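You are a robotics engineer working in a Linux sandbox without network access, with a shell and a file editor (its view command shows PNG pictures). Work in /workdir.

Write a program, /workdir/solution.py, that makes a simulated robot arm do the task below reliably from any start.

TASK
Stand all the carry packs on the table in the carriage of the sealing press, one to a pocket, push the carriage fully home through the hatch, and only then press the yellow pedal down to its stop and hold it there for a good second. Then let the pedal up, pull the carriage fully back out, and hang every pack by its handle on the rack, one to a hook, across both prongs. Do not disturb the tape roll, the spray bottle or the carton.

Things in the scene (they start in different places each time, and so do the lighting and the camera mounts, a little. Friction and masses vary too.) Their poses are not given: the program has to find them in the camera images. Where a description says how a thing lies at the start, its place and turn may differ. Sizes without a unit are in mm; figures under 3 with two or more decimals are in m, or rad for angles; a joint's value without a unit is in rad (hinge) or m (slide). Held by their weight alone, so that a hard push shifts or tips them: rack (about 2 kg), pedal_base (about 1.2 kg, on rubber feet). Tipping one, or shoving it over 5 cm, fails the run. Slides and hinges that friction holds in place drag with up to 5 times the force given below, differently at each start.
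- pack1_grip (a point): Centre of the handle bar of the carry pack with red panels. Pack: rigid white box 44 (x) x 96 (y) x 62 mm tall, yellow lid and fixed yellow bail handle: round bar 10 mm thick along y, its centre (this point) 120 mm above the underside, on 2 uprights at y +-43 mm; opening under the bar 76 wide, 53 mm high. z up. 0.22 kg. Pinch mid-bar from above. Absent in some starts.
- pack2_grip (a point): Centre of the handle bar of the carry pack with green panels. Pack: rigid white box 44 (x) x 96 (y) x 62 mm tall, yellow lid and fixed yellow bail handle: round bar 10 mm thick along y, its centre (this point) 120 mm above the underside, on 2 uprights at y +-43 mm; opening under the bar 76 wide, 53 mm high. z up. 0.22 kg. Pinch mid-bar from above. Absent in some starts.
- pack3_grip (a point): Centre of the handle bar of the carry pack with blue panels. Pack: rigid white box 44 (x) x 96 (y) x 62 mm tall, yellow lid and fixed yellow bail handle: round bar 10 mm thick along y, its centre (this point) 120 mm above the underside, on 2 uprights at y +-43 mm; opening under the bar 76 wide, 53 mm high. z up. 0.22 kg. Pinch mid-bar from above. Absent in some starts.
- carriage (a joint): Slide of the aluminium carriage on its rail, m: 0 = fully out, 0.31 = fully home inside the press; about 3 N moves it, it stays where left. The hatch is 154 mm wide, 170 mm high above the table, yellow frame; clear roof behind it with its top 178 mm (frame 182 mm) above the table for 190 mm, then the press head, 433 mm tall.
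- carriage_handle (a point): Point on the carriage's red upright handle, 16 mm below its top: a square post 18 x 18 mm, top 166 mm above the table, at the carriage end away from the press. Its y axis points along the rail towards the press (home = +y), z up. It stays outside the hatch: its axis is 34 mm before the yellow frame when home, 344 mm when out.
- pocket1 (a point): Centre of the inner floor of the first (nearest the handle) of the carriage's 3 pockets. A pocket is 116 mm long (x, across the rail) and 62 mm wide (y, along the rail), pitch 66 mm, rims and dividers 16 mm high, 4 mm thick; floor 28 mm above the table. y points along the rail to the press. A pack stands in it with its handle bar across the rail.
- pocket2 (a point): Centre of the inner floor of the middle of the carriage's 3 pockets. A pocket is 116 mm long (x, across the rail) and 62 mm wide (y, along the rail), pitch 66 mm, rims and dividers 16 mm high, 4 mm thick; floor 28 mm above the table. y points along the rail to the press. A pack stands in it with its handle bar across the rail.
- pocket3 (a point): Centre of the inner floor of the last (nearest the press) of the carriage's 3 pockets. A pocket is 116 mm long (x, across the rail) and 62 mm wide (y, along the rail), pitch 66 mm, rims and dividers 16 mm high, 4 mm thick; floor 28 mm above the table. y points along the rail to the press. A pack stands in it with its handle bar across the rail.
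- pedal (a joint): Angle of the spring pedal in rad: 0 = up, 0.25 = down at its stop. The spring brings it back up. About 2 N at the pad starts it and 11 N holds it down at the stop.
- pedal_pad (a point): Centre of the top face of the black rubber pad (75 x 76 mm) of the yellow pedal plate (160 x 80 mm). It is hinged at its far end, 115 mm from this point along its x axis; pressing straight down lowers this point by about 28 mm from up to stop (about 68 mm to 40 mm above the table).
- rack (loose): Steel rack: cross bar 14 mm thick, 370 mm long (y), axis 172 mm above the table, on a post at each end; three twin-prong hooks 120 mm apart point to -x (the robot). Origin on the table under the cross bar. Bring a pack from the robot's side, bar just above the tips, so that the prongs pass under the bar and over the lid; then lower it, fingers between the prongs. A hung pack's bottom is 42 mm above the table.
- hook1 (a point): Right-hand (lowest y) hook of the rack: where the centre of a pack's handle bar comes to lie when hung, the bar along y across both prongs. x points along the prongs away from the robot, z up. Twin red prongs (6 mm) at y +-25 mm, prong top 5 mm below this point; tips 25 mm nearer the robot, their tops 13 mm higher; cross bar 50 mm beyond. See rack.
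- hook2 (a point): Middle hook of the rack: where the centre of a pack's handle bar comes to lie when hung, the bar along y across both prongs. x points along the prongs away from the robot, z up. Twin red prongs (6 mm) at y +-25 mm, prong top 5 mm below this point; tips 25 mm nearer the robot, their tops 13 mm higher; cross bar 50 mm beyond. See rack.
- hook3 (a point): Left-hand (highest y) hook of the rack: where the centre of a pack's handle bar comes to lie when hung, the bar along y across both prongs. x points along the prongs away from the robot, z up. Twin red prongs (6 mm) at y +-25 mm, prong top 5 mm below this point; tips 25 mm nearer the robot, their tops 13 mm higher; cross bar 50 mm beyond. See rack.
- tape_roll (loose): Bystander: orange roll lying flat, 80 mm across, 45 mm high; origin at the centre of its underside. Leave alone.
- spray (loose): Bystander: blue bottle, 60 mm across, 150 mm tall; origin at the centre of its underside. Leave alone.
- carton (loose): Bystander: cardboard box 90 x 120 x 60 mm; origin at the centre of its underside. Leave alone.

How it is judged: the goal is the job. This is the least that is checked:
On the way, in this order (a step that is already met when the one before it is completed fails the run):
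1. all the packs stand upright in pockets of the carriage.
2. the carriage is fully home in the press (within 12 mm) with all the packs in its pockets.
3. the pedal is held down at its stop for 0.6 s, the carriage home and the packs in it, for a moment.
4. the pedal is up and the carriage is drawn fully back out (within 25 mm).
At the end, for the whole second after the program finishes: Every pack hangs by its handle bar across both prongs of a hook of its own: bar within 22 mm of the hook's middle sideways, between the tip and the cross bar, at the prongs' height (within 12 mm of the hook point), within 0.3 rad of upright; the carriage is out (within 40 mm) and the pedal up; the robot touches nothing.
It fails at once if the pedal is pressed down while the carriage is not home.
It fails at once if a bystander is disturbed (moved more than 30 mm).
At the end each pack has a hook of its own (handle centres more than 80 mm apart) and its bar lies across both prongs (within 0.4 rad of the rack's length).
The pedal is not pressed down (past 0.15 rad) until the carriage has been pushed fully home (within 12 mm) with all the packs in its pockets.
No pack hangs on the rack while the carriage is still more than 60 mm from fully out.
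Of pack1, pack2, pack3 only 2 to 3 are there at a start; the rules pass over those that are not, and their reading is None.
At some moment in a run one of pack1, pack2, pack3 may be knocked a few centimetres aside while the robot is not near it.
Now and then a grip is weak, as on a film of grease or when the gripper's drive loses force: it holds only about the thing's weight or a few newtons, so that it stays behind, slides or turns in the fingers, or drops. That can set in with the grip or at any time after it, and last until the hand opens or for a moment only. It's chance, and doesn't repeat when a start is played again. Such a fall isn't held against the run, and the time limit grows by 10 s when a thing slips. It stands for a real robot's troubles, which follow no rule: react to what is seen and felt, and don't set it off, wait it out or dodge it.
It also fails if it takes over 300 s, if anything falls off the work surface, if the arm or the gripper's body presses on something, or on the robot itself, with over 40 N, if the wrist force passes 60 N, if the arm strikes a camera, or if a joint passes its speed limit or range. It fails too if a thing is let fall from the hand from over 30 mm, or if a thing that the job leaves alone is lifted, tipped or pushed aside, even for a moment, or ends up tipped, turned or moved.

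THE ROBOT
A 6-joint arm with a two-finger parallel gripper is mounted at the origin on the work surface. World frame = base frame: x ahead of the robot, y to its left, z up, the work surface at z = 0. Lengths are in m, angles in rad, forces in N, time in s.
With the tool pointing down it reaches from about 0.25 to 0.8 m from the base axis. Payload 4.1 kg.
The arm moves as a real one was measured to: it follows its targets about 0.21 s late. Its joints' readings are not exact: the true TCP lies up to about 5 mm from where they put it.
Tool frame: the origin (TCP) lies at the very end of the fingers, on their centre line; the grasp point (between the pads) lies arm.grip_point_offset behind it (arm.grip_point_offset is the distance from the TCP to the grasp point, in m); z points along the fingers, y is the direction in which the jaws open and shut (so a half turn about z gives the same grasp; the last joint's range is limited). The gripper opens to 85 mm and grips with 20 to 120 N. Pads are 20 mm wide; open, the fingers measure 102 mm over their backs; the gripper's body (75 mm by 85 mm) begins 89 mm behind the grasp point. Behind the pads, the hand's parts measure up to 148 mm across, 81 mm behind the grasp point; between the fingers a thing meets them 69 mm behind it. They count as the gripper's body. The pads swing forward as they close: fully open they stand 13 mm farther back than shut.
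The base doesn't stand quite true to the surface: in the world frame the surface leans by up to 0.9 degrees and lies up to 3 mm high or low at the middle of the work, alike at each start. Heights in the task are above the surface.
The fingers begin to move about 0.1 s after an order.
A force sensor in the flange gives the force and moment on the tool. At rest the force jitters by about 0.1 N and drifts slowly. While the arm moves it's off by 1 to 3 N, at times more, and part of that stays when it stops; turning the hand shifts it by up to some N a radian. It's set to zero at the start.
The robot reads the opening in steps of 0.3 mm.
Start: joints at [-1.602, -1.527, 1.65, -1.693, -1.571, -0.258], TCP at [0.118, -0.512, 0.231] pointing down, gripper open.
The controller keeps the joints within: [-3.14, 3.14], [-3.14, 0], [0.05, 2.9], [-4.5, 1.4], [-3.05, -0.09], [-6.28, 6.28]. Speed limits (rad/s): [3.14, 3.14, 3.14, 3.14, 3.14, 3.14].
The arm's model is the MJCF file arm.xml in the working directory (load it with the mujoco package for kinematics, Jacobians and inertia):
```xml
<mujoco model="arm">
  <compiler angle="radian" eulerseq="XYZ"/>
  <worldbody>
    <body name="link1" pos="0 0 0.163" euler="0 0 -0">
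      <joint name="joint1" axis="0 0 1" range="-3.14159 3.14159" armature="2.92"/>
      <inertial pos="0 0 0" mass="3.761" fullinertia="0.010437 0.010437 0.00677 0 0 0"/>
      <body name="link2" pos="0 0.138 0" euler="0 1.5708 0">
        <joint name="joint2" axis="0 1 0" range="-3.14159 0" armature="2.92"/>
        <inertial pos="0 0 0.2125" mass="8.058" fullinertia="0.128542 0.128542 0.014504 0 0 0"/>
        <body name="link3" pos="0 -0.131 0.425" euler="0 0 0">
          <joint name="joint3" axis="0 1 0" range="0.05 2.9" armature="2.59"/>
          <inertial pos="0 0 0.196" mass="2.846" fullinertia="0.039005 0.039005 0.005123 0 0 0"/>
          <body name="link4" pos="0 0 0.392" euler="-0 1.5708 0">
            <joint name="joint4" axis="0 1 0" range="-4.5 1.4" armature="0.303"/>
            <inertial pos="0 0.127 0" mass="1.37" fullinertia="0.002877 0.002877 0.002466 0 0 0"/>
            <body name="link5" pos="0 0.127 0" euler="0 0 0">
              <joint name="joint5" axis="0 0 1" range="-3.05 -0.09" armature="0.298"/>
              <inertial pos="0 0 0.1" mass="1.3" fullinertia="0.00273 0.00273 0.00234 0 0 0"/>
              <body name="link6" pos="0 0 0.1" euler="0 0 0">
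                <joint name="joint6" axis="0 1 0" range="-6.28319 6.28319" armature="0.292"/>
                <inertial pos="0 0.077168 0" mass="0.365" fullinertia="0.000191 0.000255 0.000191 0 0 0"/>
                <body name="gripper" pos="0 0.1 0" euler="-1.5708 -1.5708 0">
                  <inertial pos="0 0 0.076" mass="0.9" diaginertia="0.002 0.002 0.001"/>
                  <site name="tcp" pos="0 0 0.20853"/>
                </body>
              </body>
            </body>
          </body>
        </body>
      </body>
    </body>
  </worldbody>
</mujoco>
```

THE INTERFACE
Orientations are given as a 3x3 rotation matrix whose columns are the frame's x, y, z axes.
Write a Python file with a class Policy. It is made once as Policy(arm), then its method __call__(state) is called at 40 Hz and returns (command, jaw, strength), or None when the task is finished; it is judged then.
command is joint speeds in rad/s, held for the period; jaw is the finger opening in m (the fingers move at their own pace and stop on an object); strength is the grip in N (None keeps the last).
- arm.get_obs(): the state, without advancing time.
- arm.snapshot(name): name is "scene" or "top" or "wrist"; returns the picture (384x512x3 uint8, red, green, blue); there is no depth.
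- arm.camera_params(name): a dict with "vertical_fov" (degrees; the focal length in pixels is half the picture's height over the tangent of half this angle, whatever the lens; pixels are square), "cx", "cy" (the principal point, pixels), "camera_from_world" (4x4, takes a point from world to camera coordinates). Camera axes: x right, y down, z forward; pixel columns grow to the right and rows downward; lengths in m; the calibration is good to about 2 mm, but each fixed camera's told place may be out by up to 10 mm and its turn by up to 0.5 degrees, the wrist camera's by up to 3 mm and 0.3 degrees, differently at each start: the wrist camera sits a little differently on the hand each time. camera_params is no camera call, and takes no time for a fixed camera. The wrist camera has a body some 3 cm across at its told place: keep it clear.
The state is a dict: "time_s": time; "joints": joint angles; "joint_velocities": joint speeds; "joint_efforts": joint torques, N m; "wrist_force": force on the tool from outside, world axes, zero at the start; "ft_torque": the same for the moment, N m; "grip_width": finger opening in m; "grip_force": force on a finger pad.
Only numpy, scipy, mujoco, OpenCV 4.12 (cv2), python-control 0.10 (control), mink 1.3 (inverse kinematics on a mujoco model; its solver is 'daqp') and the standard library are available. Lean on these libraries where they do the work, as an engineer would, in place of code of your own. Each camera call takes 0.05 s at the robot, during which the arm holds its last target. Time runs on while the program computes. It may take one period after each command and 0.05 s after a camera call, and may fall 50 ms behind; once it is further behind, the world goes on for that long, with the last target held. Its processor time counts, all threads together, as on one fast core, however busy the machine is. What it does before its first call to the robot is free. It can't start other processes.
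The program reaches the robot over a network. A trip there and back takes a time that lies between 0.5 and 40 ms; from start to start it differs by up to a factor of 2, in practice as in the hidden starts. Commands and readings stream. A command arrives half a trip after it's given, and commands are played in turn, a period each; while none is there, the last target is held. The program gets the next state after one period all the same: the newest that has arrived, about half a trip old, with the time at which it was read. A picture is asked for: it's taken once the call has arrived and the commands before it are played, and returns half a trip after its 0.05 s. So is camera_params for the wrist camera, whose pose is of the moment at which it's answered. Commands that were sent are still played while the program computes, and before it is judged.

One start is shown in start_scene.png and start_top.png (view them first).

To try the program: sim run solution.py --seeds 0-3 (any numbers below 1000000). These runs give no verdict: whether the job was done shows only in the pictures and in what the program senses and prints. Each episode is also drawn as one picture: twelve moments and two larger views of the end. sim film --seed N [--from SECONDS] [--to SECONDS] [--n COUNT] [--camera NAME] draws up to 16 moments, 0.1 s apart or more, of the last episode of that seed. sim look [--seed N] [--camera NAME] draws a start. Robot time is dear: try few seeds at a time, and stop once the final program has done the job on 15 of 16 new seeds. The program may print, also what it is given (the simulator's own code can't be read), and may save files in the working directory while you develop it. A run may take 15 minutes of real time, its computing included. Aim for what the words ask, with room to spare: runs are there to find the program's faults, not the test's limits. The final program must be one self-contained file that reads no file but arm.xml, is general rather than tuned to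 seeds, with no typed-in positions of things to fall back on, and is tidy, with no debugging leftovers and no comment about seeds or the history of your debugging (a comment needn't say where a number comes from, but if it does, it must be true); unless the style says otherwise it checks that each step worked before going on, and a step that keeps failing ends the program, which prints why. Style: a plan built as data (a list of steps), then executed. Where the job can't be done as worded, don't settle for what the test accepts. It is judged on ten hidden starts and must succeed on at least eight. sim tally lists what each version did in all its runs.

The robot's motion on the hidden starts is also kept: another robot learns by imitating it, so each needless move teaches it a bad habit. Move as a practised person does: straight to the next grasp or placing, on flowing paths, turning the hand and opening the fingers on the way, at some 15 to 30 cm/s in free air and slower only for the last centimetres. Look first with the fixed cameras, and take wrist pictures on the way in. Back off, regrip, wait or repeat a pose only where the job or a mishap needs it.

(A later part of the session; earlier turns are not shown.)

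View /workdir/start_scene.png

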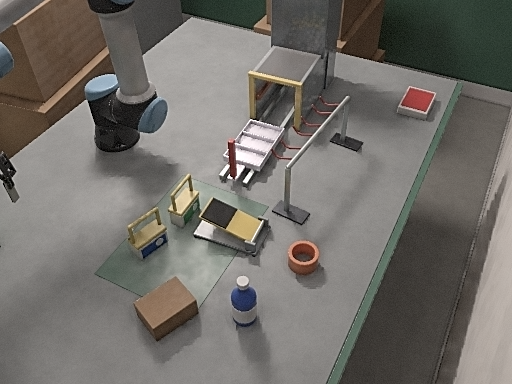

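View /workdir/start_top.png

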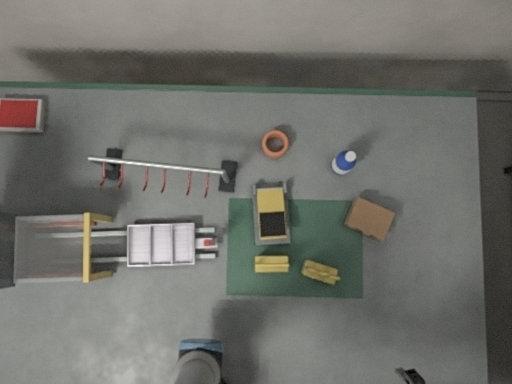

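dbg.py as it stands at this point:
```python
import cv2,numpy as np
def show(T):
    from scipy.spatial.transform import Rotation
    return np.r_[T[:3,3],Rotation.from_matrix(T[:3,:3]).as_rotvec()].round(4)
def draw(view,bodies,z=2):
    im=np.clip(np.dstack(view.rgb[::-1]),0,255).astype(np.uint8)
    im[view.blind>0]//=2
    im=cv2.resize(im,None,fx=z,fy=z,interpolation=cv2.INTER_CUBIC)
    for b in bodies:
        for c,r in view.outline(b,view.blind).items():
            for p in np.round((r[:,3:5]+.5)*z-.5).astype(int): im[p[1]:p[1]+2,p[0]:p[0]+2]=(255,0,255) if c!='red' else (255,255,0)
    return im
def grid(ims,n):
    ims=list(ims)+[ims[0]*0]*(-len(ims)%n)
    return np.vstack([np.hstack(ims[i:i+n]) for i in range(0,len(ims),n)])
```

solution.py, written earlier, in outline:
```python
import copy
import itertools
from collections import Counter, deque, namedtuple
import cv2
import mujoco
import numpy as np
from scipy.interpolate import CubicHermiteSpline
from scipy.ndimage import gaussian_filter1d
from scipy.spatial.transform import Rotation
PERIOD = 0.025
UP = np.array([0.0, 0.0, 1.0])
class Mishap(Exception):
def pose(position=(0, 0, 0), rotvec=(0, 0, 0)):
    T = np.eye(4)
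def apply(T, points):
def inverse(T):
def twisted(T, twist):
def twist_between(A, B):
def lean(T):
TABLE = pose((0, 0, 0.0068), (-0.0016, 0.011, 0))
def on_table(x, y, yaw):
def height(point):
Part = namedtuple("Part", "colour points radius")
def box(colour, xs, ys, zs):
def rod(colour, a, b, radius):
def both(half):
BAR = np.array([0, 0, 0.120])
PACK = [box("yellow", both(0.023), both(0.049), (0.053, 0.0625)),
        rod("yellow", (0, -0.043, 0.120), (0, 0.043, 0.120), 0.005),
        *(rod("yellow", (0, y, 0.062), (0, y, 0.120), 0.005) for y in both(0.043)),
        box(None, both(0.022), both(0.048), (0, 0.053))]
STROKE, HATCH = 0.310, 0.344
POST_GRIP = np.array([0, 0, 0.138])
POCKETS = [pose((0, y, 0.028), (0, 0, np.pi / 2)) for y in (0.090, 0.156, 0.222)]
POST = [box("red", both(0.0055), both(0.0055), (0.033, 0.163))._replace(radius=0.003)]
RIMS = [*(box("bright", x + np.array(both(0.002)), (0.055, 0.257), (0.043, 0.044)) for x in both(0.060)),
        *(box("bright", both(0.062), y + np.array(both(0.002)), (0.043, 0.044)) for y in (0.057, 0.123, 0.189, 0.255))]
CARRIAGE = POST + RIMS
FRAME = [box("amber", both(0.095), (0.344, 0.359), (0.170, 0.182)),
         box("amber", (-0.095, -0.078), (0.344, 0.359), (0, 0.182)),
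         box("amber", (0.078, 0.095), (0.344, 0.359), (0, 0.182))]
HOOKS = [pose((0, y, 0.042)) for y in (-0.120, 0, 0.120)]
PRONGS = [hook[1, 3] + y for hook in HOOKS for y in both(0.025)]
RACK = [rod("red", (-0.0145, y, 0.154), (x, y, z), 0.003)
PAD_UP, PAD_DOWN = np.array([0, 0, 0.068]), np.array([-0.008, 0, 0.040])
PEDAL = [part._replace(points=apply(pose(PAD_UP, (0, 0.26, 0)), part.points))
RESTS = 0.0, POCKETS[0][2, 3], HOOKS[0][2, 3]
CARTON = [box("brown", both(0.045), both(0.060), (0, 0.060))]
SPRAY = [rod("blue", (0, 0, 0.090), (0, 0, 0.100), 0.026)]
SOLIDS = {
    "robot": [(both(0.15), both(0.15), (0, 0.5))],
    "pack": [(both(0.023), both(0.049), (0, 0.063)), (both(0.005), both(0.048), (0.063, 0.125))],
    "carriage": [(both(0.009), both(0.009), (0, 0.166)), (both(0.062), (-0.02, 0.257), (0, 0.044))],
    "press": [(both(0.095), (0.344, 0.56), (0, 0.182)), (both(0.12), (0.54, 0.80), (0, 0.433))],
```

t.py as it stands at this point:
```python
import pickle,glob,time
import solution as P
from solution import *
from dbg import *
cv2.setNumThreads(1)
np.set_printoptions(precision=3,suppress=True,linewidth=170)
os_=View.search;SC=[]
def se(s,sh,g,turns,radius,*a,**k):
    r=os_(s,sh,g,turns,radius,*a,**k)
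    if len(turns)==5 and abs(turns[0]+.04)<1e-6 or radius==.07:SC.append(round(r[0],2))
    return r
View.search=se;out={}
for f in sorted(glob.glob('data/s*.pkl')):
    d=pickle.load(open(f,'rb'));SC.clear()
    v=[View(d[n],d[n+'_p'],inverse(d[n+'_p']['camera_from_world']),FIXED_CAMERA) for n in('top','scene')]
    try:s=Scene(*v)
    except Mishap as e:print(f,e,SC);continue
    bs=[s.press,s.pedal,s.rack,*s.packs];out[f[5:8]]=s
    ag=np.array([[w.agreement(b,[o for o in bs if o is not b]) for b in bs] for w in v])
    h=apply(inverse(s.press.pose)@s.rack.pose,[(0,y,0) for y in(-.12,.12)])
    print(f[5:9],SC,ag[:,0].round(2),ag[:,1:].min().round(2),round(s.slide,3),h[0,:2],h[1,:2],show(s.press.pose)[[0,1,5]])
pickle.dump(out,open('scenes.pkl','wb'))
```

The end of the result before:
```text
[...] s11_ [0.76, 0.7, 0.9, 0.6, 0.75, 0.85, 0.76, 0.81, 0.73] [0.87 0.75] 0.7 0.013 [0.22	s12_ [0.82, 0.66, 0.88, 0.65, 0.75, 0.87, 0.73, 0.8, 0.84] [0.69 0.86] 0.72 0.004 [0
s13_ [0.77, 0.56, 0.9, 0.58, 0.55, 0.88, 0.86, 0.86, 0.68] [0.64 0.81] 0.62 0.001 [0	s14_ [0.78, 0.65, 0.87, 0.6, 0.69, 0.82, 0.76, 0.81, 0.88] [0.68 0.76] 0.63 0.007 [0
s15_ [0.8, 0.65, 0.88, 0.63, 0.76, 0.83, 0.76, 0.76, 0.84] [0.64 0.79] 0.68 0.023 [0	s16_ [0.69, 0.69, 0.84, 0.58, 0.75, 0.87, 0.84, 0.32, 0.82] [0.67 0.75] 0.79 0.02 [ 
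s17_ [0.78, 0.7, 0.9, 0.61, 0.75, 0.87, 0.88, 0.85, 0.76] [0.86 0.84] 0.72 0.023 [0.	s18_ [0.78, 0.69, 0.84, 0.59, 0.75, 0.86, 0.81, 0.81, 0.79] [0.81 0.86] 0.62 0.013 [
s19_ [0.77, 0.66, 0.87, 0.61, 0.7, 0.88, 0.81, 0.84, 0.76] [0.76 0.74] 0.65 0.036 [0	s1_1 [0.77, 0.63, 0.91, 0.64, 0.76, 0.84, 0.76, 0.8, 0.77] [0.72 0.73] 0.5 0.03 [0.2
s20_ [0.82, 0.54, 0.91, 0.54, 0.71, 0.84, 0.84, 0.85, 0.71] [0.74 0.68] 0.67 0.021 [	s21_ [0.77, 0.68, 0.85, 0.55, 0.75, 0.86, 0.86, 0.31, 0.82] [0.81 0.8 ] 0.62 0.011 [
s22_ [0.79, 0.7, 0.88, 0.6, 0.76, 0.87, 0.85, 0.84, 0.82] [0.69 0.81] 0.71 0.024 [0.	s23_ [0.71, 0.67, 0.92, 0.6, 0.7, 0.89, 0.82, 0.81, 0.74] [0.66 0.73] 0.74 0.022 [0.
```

```bash
cd /workdir; cat > t4.py <<'E'
import pickle,time,sys
from solution import *
from dbg import *
sc=pickle.load(open('scenes.pkl','rb'))
class A: grip_point_offset=.0188
def drain(g):
    n=0
    try:
        while 1:next(g);n+=1
    except StopIteration as e:return e.value,n
import solution as S
ob=S.best_route;last={}
def br(*a):
    r=yield from ob(*a);last['r']=r;return r
S.best_route=br
ims=[]
for k,s in sc.items():
    p=Policy(A());p.scene=s;p.hand.jaw=0;o=[]
    im=np.full((450,300,3),255,np.uint8);px=lambda xy:tuple(np.int32([(xy[0]-.2)*550,(.5-xy[1])*430+0*xy[0]]).tolist()) if 0 else tuple(np.int32([(xy[0]-.2)*450,(.5-xy[1])*450]).tolist())
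    def rect(b,c):
        R=pose(b[:3],(0,0,b[6]));cv2.polylines(im,[np.array([px(q) for q in apply(R,[(b[3]*i,b[4]*j,0) for i,j in((1,1),(1,-1),(-1,-1),(-1,1))])])],True,c)
    for b in s.solids():rect(b,(0,0,0))
    for st in make_plan(s,None):
        if st.action=='pull':s.move_carriage(0)
        if st.action=='pick':
            g=p.pinch_pose(st.pack.pose,-1.2 if s.seated(st.pack,'pocket') is None else -.6);p.held=st.pack;p.in_hand=inverse(tool_pose(g))@st.pack.pose;p.hand.aim=g;p.tool=lambda:tool_pose(g)
        if st.action in('load','hang'):
            kind,yaw,lift,entry=('pocket',ACROSS,.03,np.zeros(3)) if st.action=='load' else('hook',ALONG,.028,-.048*s.rack.pose[:3,0])
            goal=raised(p.hold_pose(s.seat(kind,st.slot),yaw),lift);t=time.time()
            try:_,n=drain(p.carry(goal,goal+np.r_[entry,0,0,0]));f=''
            except Mishap:f='FAIL'
            path,room=last['r'];o.append(f"{st.action[0]}{st.slot}:{room[0]*1e3:3.0f}/{room[4:].min()*1e3:2.0f} z{path[:,2].max()*1e3:.0f} L{arc_length(path)[-1]:.2f} n{n}{f}")
            cv2.polylines(im,[np.array([px(q) for q in path])],False,(0,0,255) if kind=='hook' else (255,0,0))
            st.pack.pose=s.seat(kind,st.slot)
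    print(k,' | '.join(o));cv2.putText(im,k,(5,20),0,.6,0);ims.append(im)
cv2.imwrite('m.png',grid(ims[:18],6))
E
OMP_NUM_THREADS=1 python t4.py
```

View /workdir/m.png

```text
s0_ l2: 33/13 z176 L0.46 n6 | l1:  5/13 z175 L0.63 n6 | l0: 91/13 z174 L0.66 n6 | h0: 10/ 9 z175 L0.35 n3 | h1: 10/ 9 z174 L0.33 n3 | h2: 10/ 9 z174 L0.33 n3
s10 l2: 27/12 z178 L0.41 n3 | l1: 11/12 z175 L0.49 n6 | l0: 32/12 z174 L0.55 n6 | h2:  9/ 2 z173 L0.37 n12 | h1: 10/10 z174 L0.30 n3 | h0: 10/10 z173 L0.29 n3
s11 l2: 38/12 z177 L0.44 n6 | l1:  6/11 z205 L0.59 n3 | l0: 50/13 z174 L0.65 n6 | h0: 10/ 9 z174 L0.32 n3 | h1: 10/10 z174 L0.30 n3 | h2: 10/10 z173 L0.29 n3
s12 l2:  8/12 z178 L0.42 n6 | l1: 52/12 z175 L0.46 n6 | l0: 20/12 z174 L0.56 n6 | h2:  9/ 0 z177 L0.36 n6FAIL | h1: 10/10 z173 L0.29 n3 | h0: 10/10 z173 L0.29 n3
s13 l2: 37/12 z176 L0.44 n3 | l1: 82/12 z175 L0.53 n6 | l0: 46/13 z174 L0.64 n6 | h0: 10/ 9 z174 L0.31 n3 | h1: 10/ 9 z173 L0.29 n3 | h2: 10/10 z173 L0.27 n3
s14 l2: 27/12 z178 L0.41 n6 | l1:  4/12 z176 L0.50 n6 | l0:102/13 z174 L0.52 n6 | h0: 10/ 9 z174 L0.32 n3 | h1: 10/10 z174 L0.31 n3 | h2: 10/10 z174 L0.30 n3
s15 l2: 10/13 z179 L0.41 n3 | l1: 50/13 z174 L0.43 n6 | l0: 78/13 z174 L0.54 n6 | h2: 10/ 8 z173 L0.36 n3 | h1: 10/10 z173 L0.30 n3 | h0: 10/ 9 z173 L0.29 n3
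s16 l1: 10/12 z175 L0.41 n6 | l0:108/12 z174 L0.48 n6 | h2: 10/10 z174 L0.31 n3 | h1: 10/10 z174 L0.31 n3
s17 l2: 36/12 z176 L0.46 n3 | l1: 28/12 z174 L0.51 n6 | l0: 20/13 z174 L0.59 n6 | h0: 10/ 9 z173 L0.29 n3 | h1: 10/ 9 z173 L0.29 n3 | h2: 10/10 z173 L0.30 n3
s18 l2: 57/12 z176 L0.45 n6 | l1: 43/12 z175 L0.57 n6 | l0: 41/13 z175 L0.66 n6 | h0: 10/ 9 z174 L0.32 n3 | h1: 10/10 z174 L0.30 n3 | h2: 10/10 z174 L0.30 n3
s19 l2: 80/12 z176 L0.45 n6 | l1: 13/12 z174 L0.59 n6 | l0: 55/12 z174 L0.64 n6 | h2:  9/ 6 z173 L0.28 n12 | h1: 10/ 9 z172 L0.27 n3 | h0: 10/ 9 z173 L0.28 n3
s1_ l2: 26/12 z177 L0.45 n6 | l1: 11/12 z175 L0.53 n6 | l0: 44/12 z175 L0.59 n6 | h2:  9/ 5 z176 L0.40 n12 | h1: 10/10 z174 L0.31 n3 | h0: 10/10 z174 L0.30 n3
s20 l2: 50/12 z176 L0.50 n6 | l1: 41/12 z174 L0.58 n6 | l0: 46/12 z174 L0.65 n6 | h0: 10/10 z172 L0.31 n3 | h1: 10/ 9 z172 L0.28 n3 | h2:  9/ 9 z172 L0.25 n3
s21 l1: 20/ 7 z175 L0.38 n6 | l0:102/12 z175 L0.40 n6 | h1: 10/10 z174 L0.31 n3 | h0: 10/10 z174 L0.30 n3
s22 l2:  9/ 9 z173 L0.45 n3 | l1: 54/12 z175 L0.46 n6 | l0: 36/12 z174 L0.59 n6 | h0: 10/ 9 z174 L0.33 n3 | h1: 10/ 9 z174 L0.31 n3 | h2:  9/10 z174 L0.30 n3
s23 l2: 69/12 z176 L0.49 n3 | l1: 12/12 z175 L0.58 n6 | l0: 66/13 z174 L0.61 n6 | h2: 10/ 9 z172 L0.27 n3 | h1: 10/ 9 z172 L0.27 n3 | h0: 10/ 9 z173 L0.28 n3
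s24 l1: 60/13 z173 L0.51 n3 | l0: 35/13 z174 L0.59 n6 | h2: 10/10 z173 L0.31 n3 | h1: 10/ 9 z173 L0.30 n3
s25 l1: 30/12 z177 L0.37 n6 | l0: 74/13 z175 L0.44 n6 | h1: 10/10 z174 L0.31 n3 | h0: 10/ 9 z174 L0.29 n3
s26 l2:  7/12 z176 L0.45 n6 | l1: 78/12 z174 L0.49 n6 | l0: 26/13 z174 L0.61 n6 | h0: 10/ 9 z174 L0.32 n3 | h1: 10/10 z174 L0.31 n3 | h2: 10/10 z174 L0.31 n3
s27 l1: 36/12 z175 L0.39 n3 | l0:112/12 z173 L0.45 n6 | h0: 10/ 9 z172 L0.26 n3 | h1: 10/ 9 z172 L0.25 n3
s28 l1: 29/13 z175 L0.41 n6 | l0: 62/13 z174 L0.57 n6 | h2: 10/10 z172 L0.28 n3 | h1: 10/ 9 z172 L0.27 n3
s29 l1:  7/12 z175 L0.45 n6 | l0: 24/13 z174 L0.51 n6 | h1: 10/ 9 z174 L0.31 n3 | h0: 10/10 z174 L0.31 n3
s2_ l2: 68/12 z176 L0.43 n6 | l1: 35/12 z175 L0.57 n6 | l0: 24/13 z175 L0.64 n6 | h0: 10/ 9 z174 L0.32 n3 | h1: 10/10 z174 L0.32 n3 | h2:  9/10 z174 L0.32 n3
s30 l1: 72/12 z175 L0.41 n3 | l0: 74/13 z174 L0.58 n6 | h1: 10/10 z173 L0.28 n3 | h0: 10/10 z173 L0.28 n3
s31 l1: 50/12 z176 L0.37 n6 | l0: 47/13 z174 L0.60 n6 | h0: 10/ 9 z172 L0.28 n3 | h1: 10/ 9 z172 L0.26 n3
s32 l2: 41/12 z175 L0.50 n6 | l1: 31/13 z175 L0.55 n6 | l0: 28/13 z174 L0.57 n6 | h0: 10/ 9 z174 L0.33 n3 | h1: 10/10 z174 L0.32 n3 | h2: 10/10 z174 L0.32 n3
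s33 l1: 44/12 z175 L0.36 n6 | l0: 53/13 z174 L0.52 n6 | h0: 10/ 9 z172 L0.28 n3 | h1: 10/ 9 z172 L0.27 n3
s34 l2: 44/12 z176 L0.44 n3 | l1: 12/13 z174 L0.51 n3 | l0: 74/13 z174 L0.59 n6 | h2: 10/ 7 z175 L0.28 n6 | h1: 10/ 9 z172 L0.26 n3 | h0: 10/ 9 z172 L0.28 n3
s35 l2: 33/12 z177 L0.44 n3 | l1: 41/12 z175 L0.50 n6 | l0:  1/13 z175 L0.60 n6 | h0: 10/ 9 z174 L0.33 n3 | h1: 10/10 z174 L0.32 n3 | h2: 10/10 z174 L0.32 n3
s36 l2: 10/13 z176 L0.43 n6 | l1: 22/13 z175 L0.51 n6 | l0: 64/13 z174 L0.56 n6 | h0: 10/ 9 z174 L0.34 n3 | h1: 10/10 z174 L0.33 n3 | h2: 10/10 z174 L0.34 n3
s37 l1: 36/13 z177 L0.37 n6 | l0: 85/13 z174 L0.59 n6 | h2: 10/10 z174 L0.33 n3 | h1: 10/10 z174 L0.31 n3
s38 l1: 52/12 z176 L0.42 n6 | l0: 79/13 z174 L0.57 n6 | h1: 10/10 z173 L0.28 n3 | h0: 10/10 z173 L0.28 n3
s39 l2: 38/12 z176 L0.46 n6 | l1: 11/13 z175 L0.56 n6 | l0: 75/13 z174 L0.60 n6 | h2: 10/ 5 z172 L0.39 n12 | h1: 10/10 z174 L0.31 n3 | h0: 10/10 z173 L0.29 n3
s3_ l2: 12/12 z172 L0.44 n3 | l1: 50/12 z174 L0.45 n6 | l0: 30/13 z174 L0.63 n6 | h0: 10/ 9 z172 L0.27 n3 | h1: 10/ 9 z172 L0.26 n3 | h2: 10/10 z172 L0.26 n3
s40 l2:  6/12 z173 L0.47 n3 | l1: 36/12 z175 L0.53 n6 | l0: 33/12 z174 L0.62 n6 | h2:  9/ 9 z173 L0.28 n3 | h1: 10/ 9 z173 L0.29 n3 | h0: 10/10 z173 L0.30 n3
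s41 l1: 43/13 z174 L0.50 n6 | l0: 69/13 z174 L0.64 n6 | h2: 10/10 z173 L0.31 n3 | h1: 10/10 z173 L0.30 n3
s42 l2: 50/13 z175 L0.50 n3 | l1: 20/13 z174 L0.51 n6 | l0: 59/13 z174 L0.59 n6 | h2: 10/ 9 z173 L0.33 n3 | h1: 10/10 z174 L0.31 n3 | h0: 10/ 9 z173 L0.30 n3
s43 l2: 14/12 z176 L0.41 n3 | l1: 29/13 z174 L0.47 n3 | l0: 50/13 z174 L0.55 n6 | h0: 10/ 9 z173 L0.32 n3 | h1: 10/ 9 z173 L0.31 n3 | h2: 10/ 9 z173 L0.30 n3
s44 l1: 19/13 z178 L0.39 n6 | l0: 34/13 z174 L0.57 n6 | h0: 10/ 9 z173 L0.30 n3 | h1: 10/10 z173 L0.30 n3
s45 l1: 81/13 z173 L0.45 n3 | l0: 65/13 z174 L0.62 n6 | h2: 10/10 z173 L0.31 n3 | h1: 10/10 z173 L0.30 n3
s46 l1: 38/13 z175 L0.41 n6 | l0: 41/13 z174 L0.60 n6 | h0: 10/ 9 z172 L0.28 n3 | h1: 10/ 9 z172 L0.27 n3
s47 l2: 31/12 z171 L0.45 n3 | l1: 68/12 z174 L0.52 n6 | l0: 83/12 z174 L0.70 n6 | h0: 10/ 9 z174 L0.31 n3 | h1: 10/10 z173 L0.29 n3 | h2:  9/10 z173 L0.29 n3
s48 l2: 11/12 z175 L0.47 n3 | l1: 45/13 z174 L0.50 n6 | l0: 66/13 z174 L0.65 n6 | h0: 10/ 9 z173 L0.30 n3 | h1: 10/10 z173 L0.29 n3 | h2: 10/10 z173 L0.28 n3
s49 l2: 51/12 z176 L0.45 n6 | l1:121/12 z173 L0.44 n3 | l0: 52/13 z174 L0.63 n6 | h2: 10/ 9 z172 L0.27 n3 | h1: 10/ 9 z172 L0.26 n3 | h0: 10/ 9 z172 L0.27 n3
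s4_ l2: 23/12 z178 L0.42 n6 | l1: 11/12 z175 L0.48 n6 | l0: 52/12 z174 L0.56 n6 | h2:  9/ 4 z173 L0.38 n12 | h1: 10/10 z174 L0.30 n3 | h0: 10/10 z174 L0.29 n3
s5_ l1: 12/12 z175 L0.48 n6 | l0: 39/12 z174 L0.53 n6 | h0: 10/ 9 z172 L0.27 n3 | h1: 10/ 9 z172 L0.25 n3
s6_ l1: 69/12 z174 L0.44 n3 | l0: 52/13 z174 L0.52 n6 | h2: 10/10 z173 L0.29 n3 | h1: 10/10 z173 L0.28 n3
s7_ l2: 11/12 z177 L0.44 n3 | l1: 42/12 z175 L0.48 n6 | l0: 41/13 z174 L0.54 n6 | h0: 10/ 9 z174 L0.32 n3 | h1: 10/10 z173 L0.30 n3 | h2: 10/10 z173 L0.29 n3
s8_ l2: 44/12 z176 L0.51 n6 | l1: 25/13 z174 L0.56 n6 | l0: 41/13 z174 L0.62 n6 | h0: 10/ 9 z174 L0.34 n3 | h1: 10/10 z174 L0.34 n3 | h2: 10/10 z174 L0.35 n3
s9_ l2: 21/12 z176 L0.46 n3 | l1:  7/13 z175 L0.50 n6 | l0: 36/13 z174 L0.58 n6 | h2: 10/ 7 z175 L0.37 n6 | h1: 10/ 9 z173 L0.29 n3 | h0: 10/ 9 z173 L0.29 n3
```

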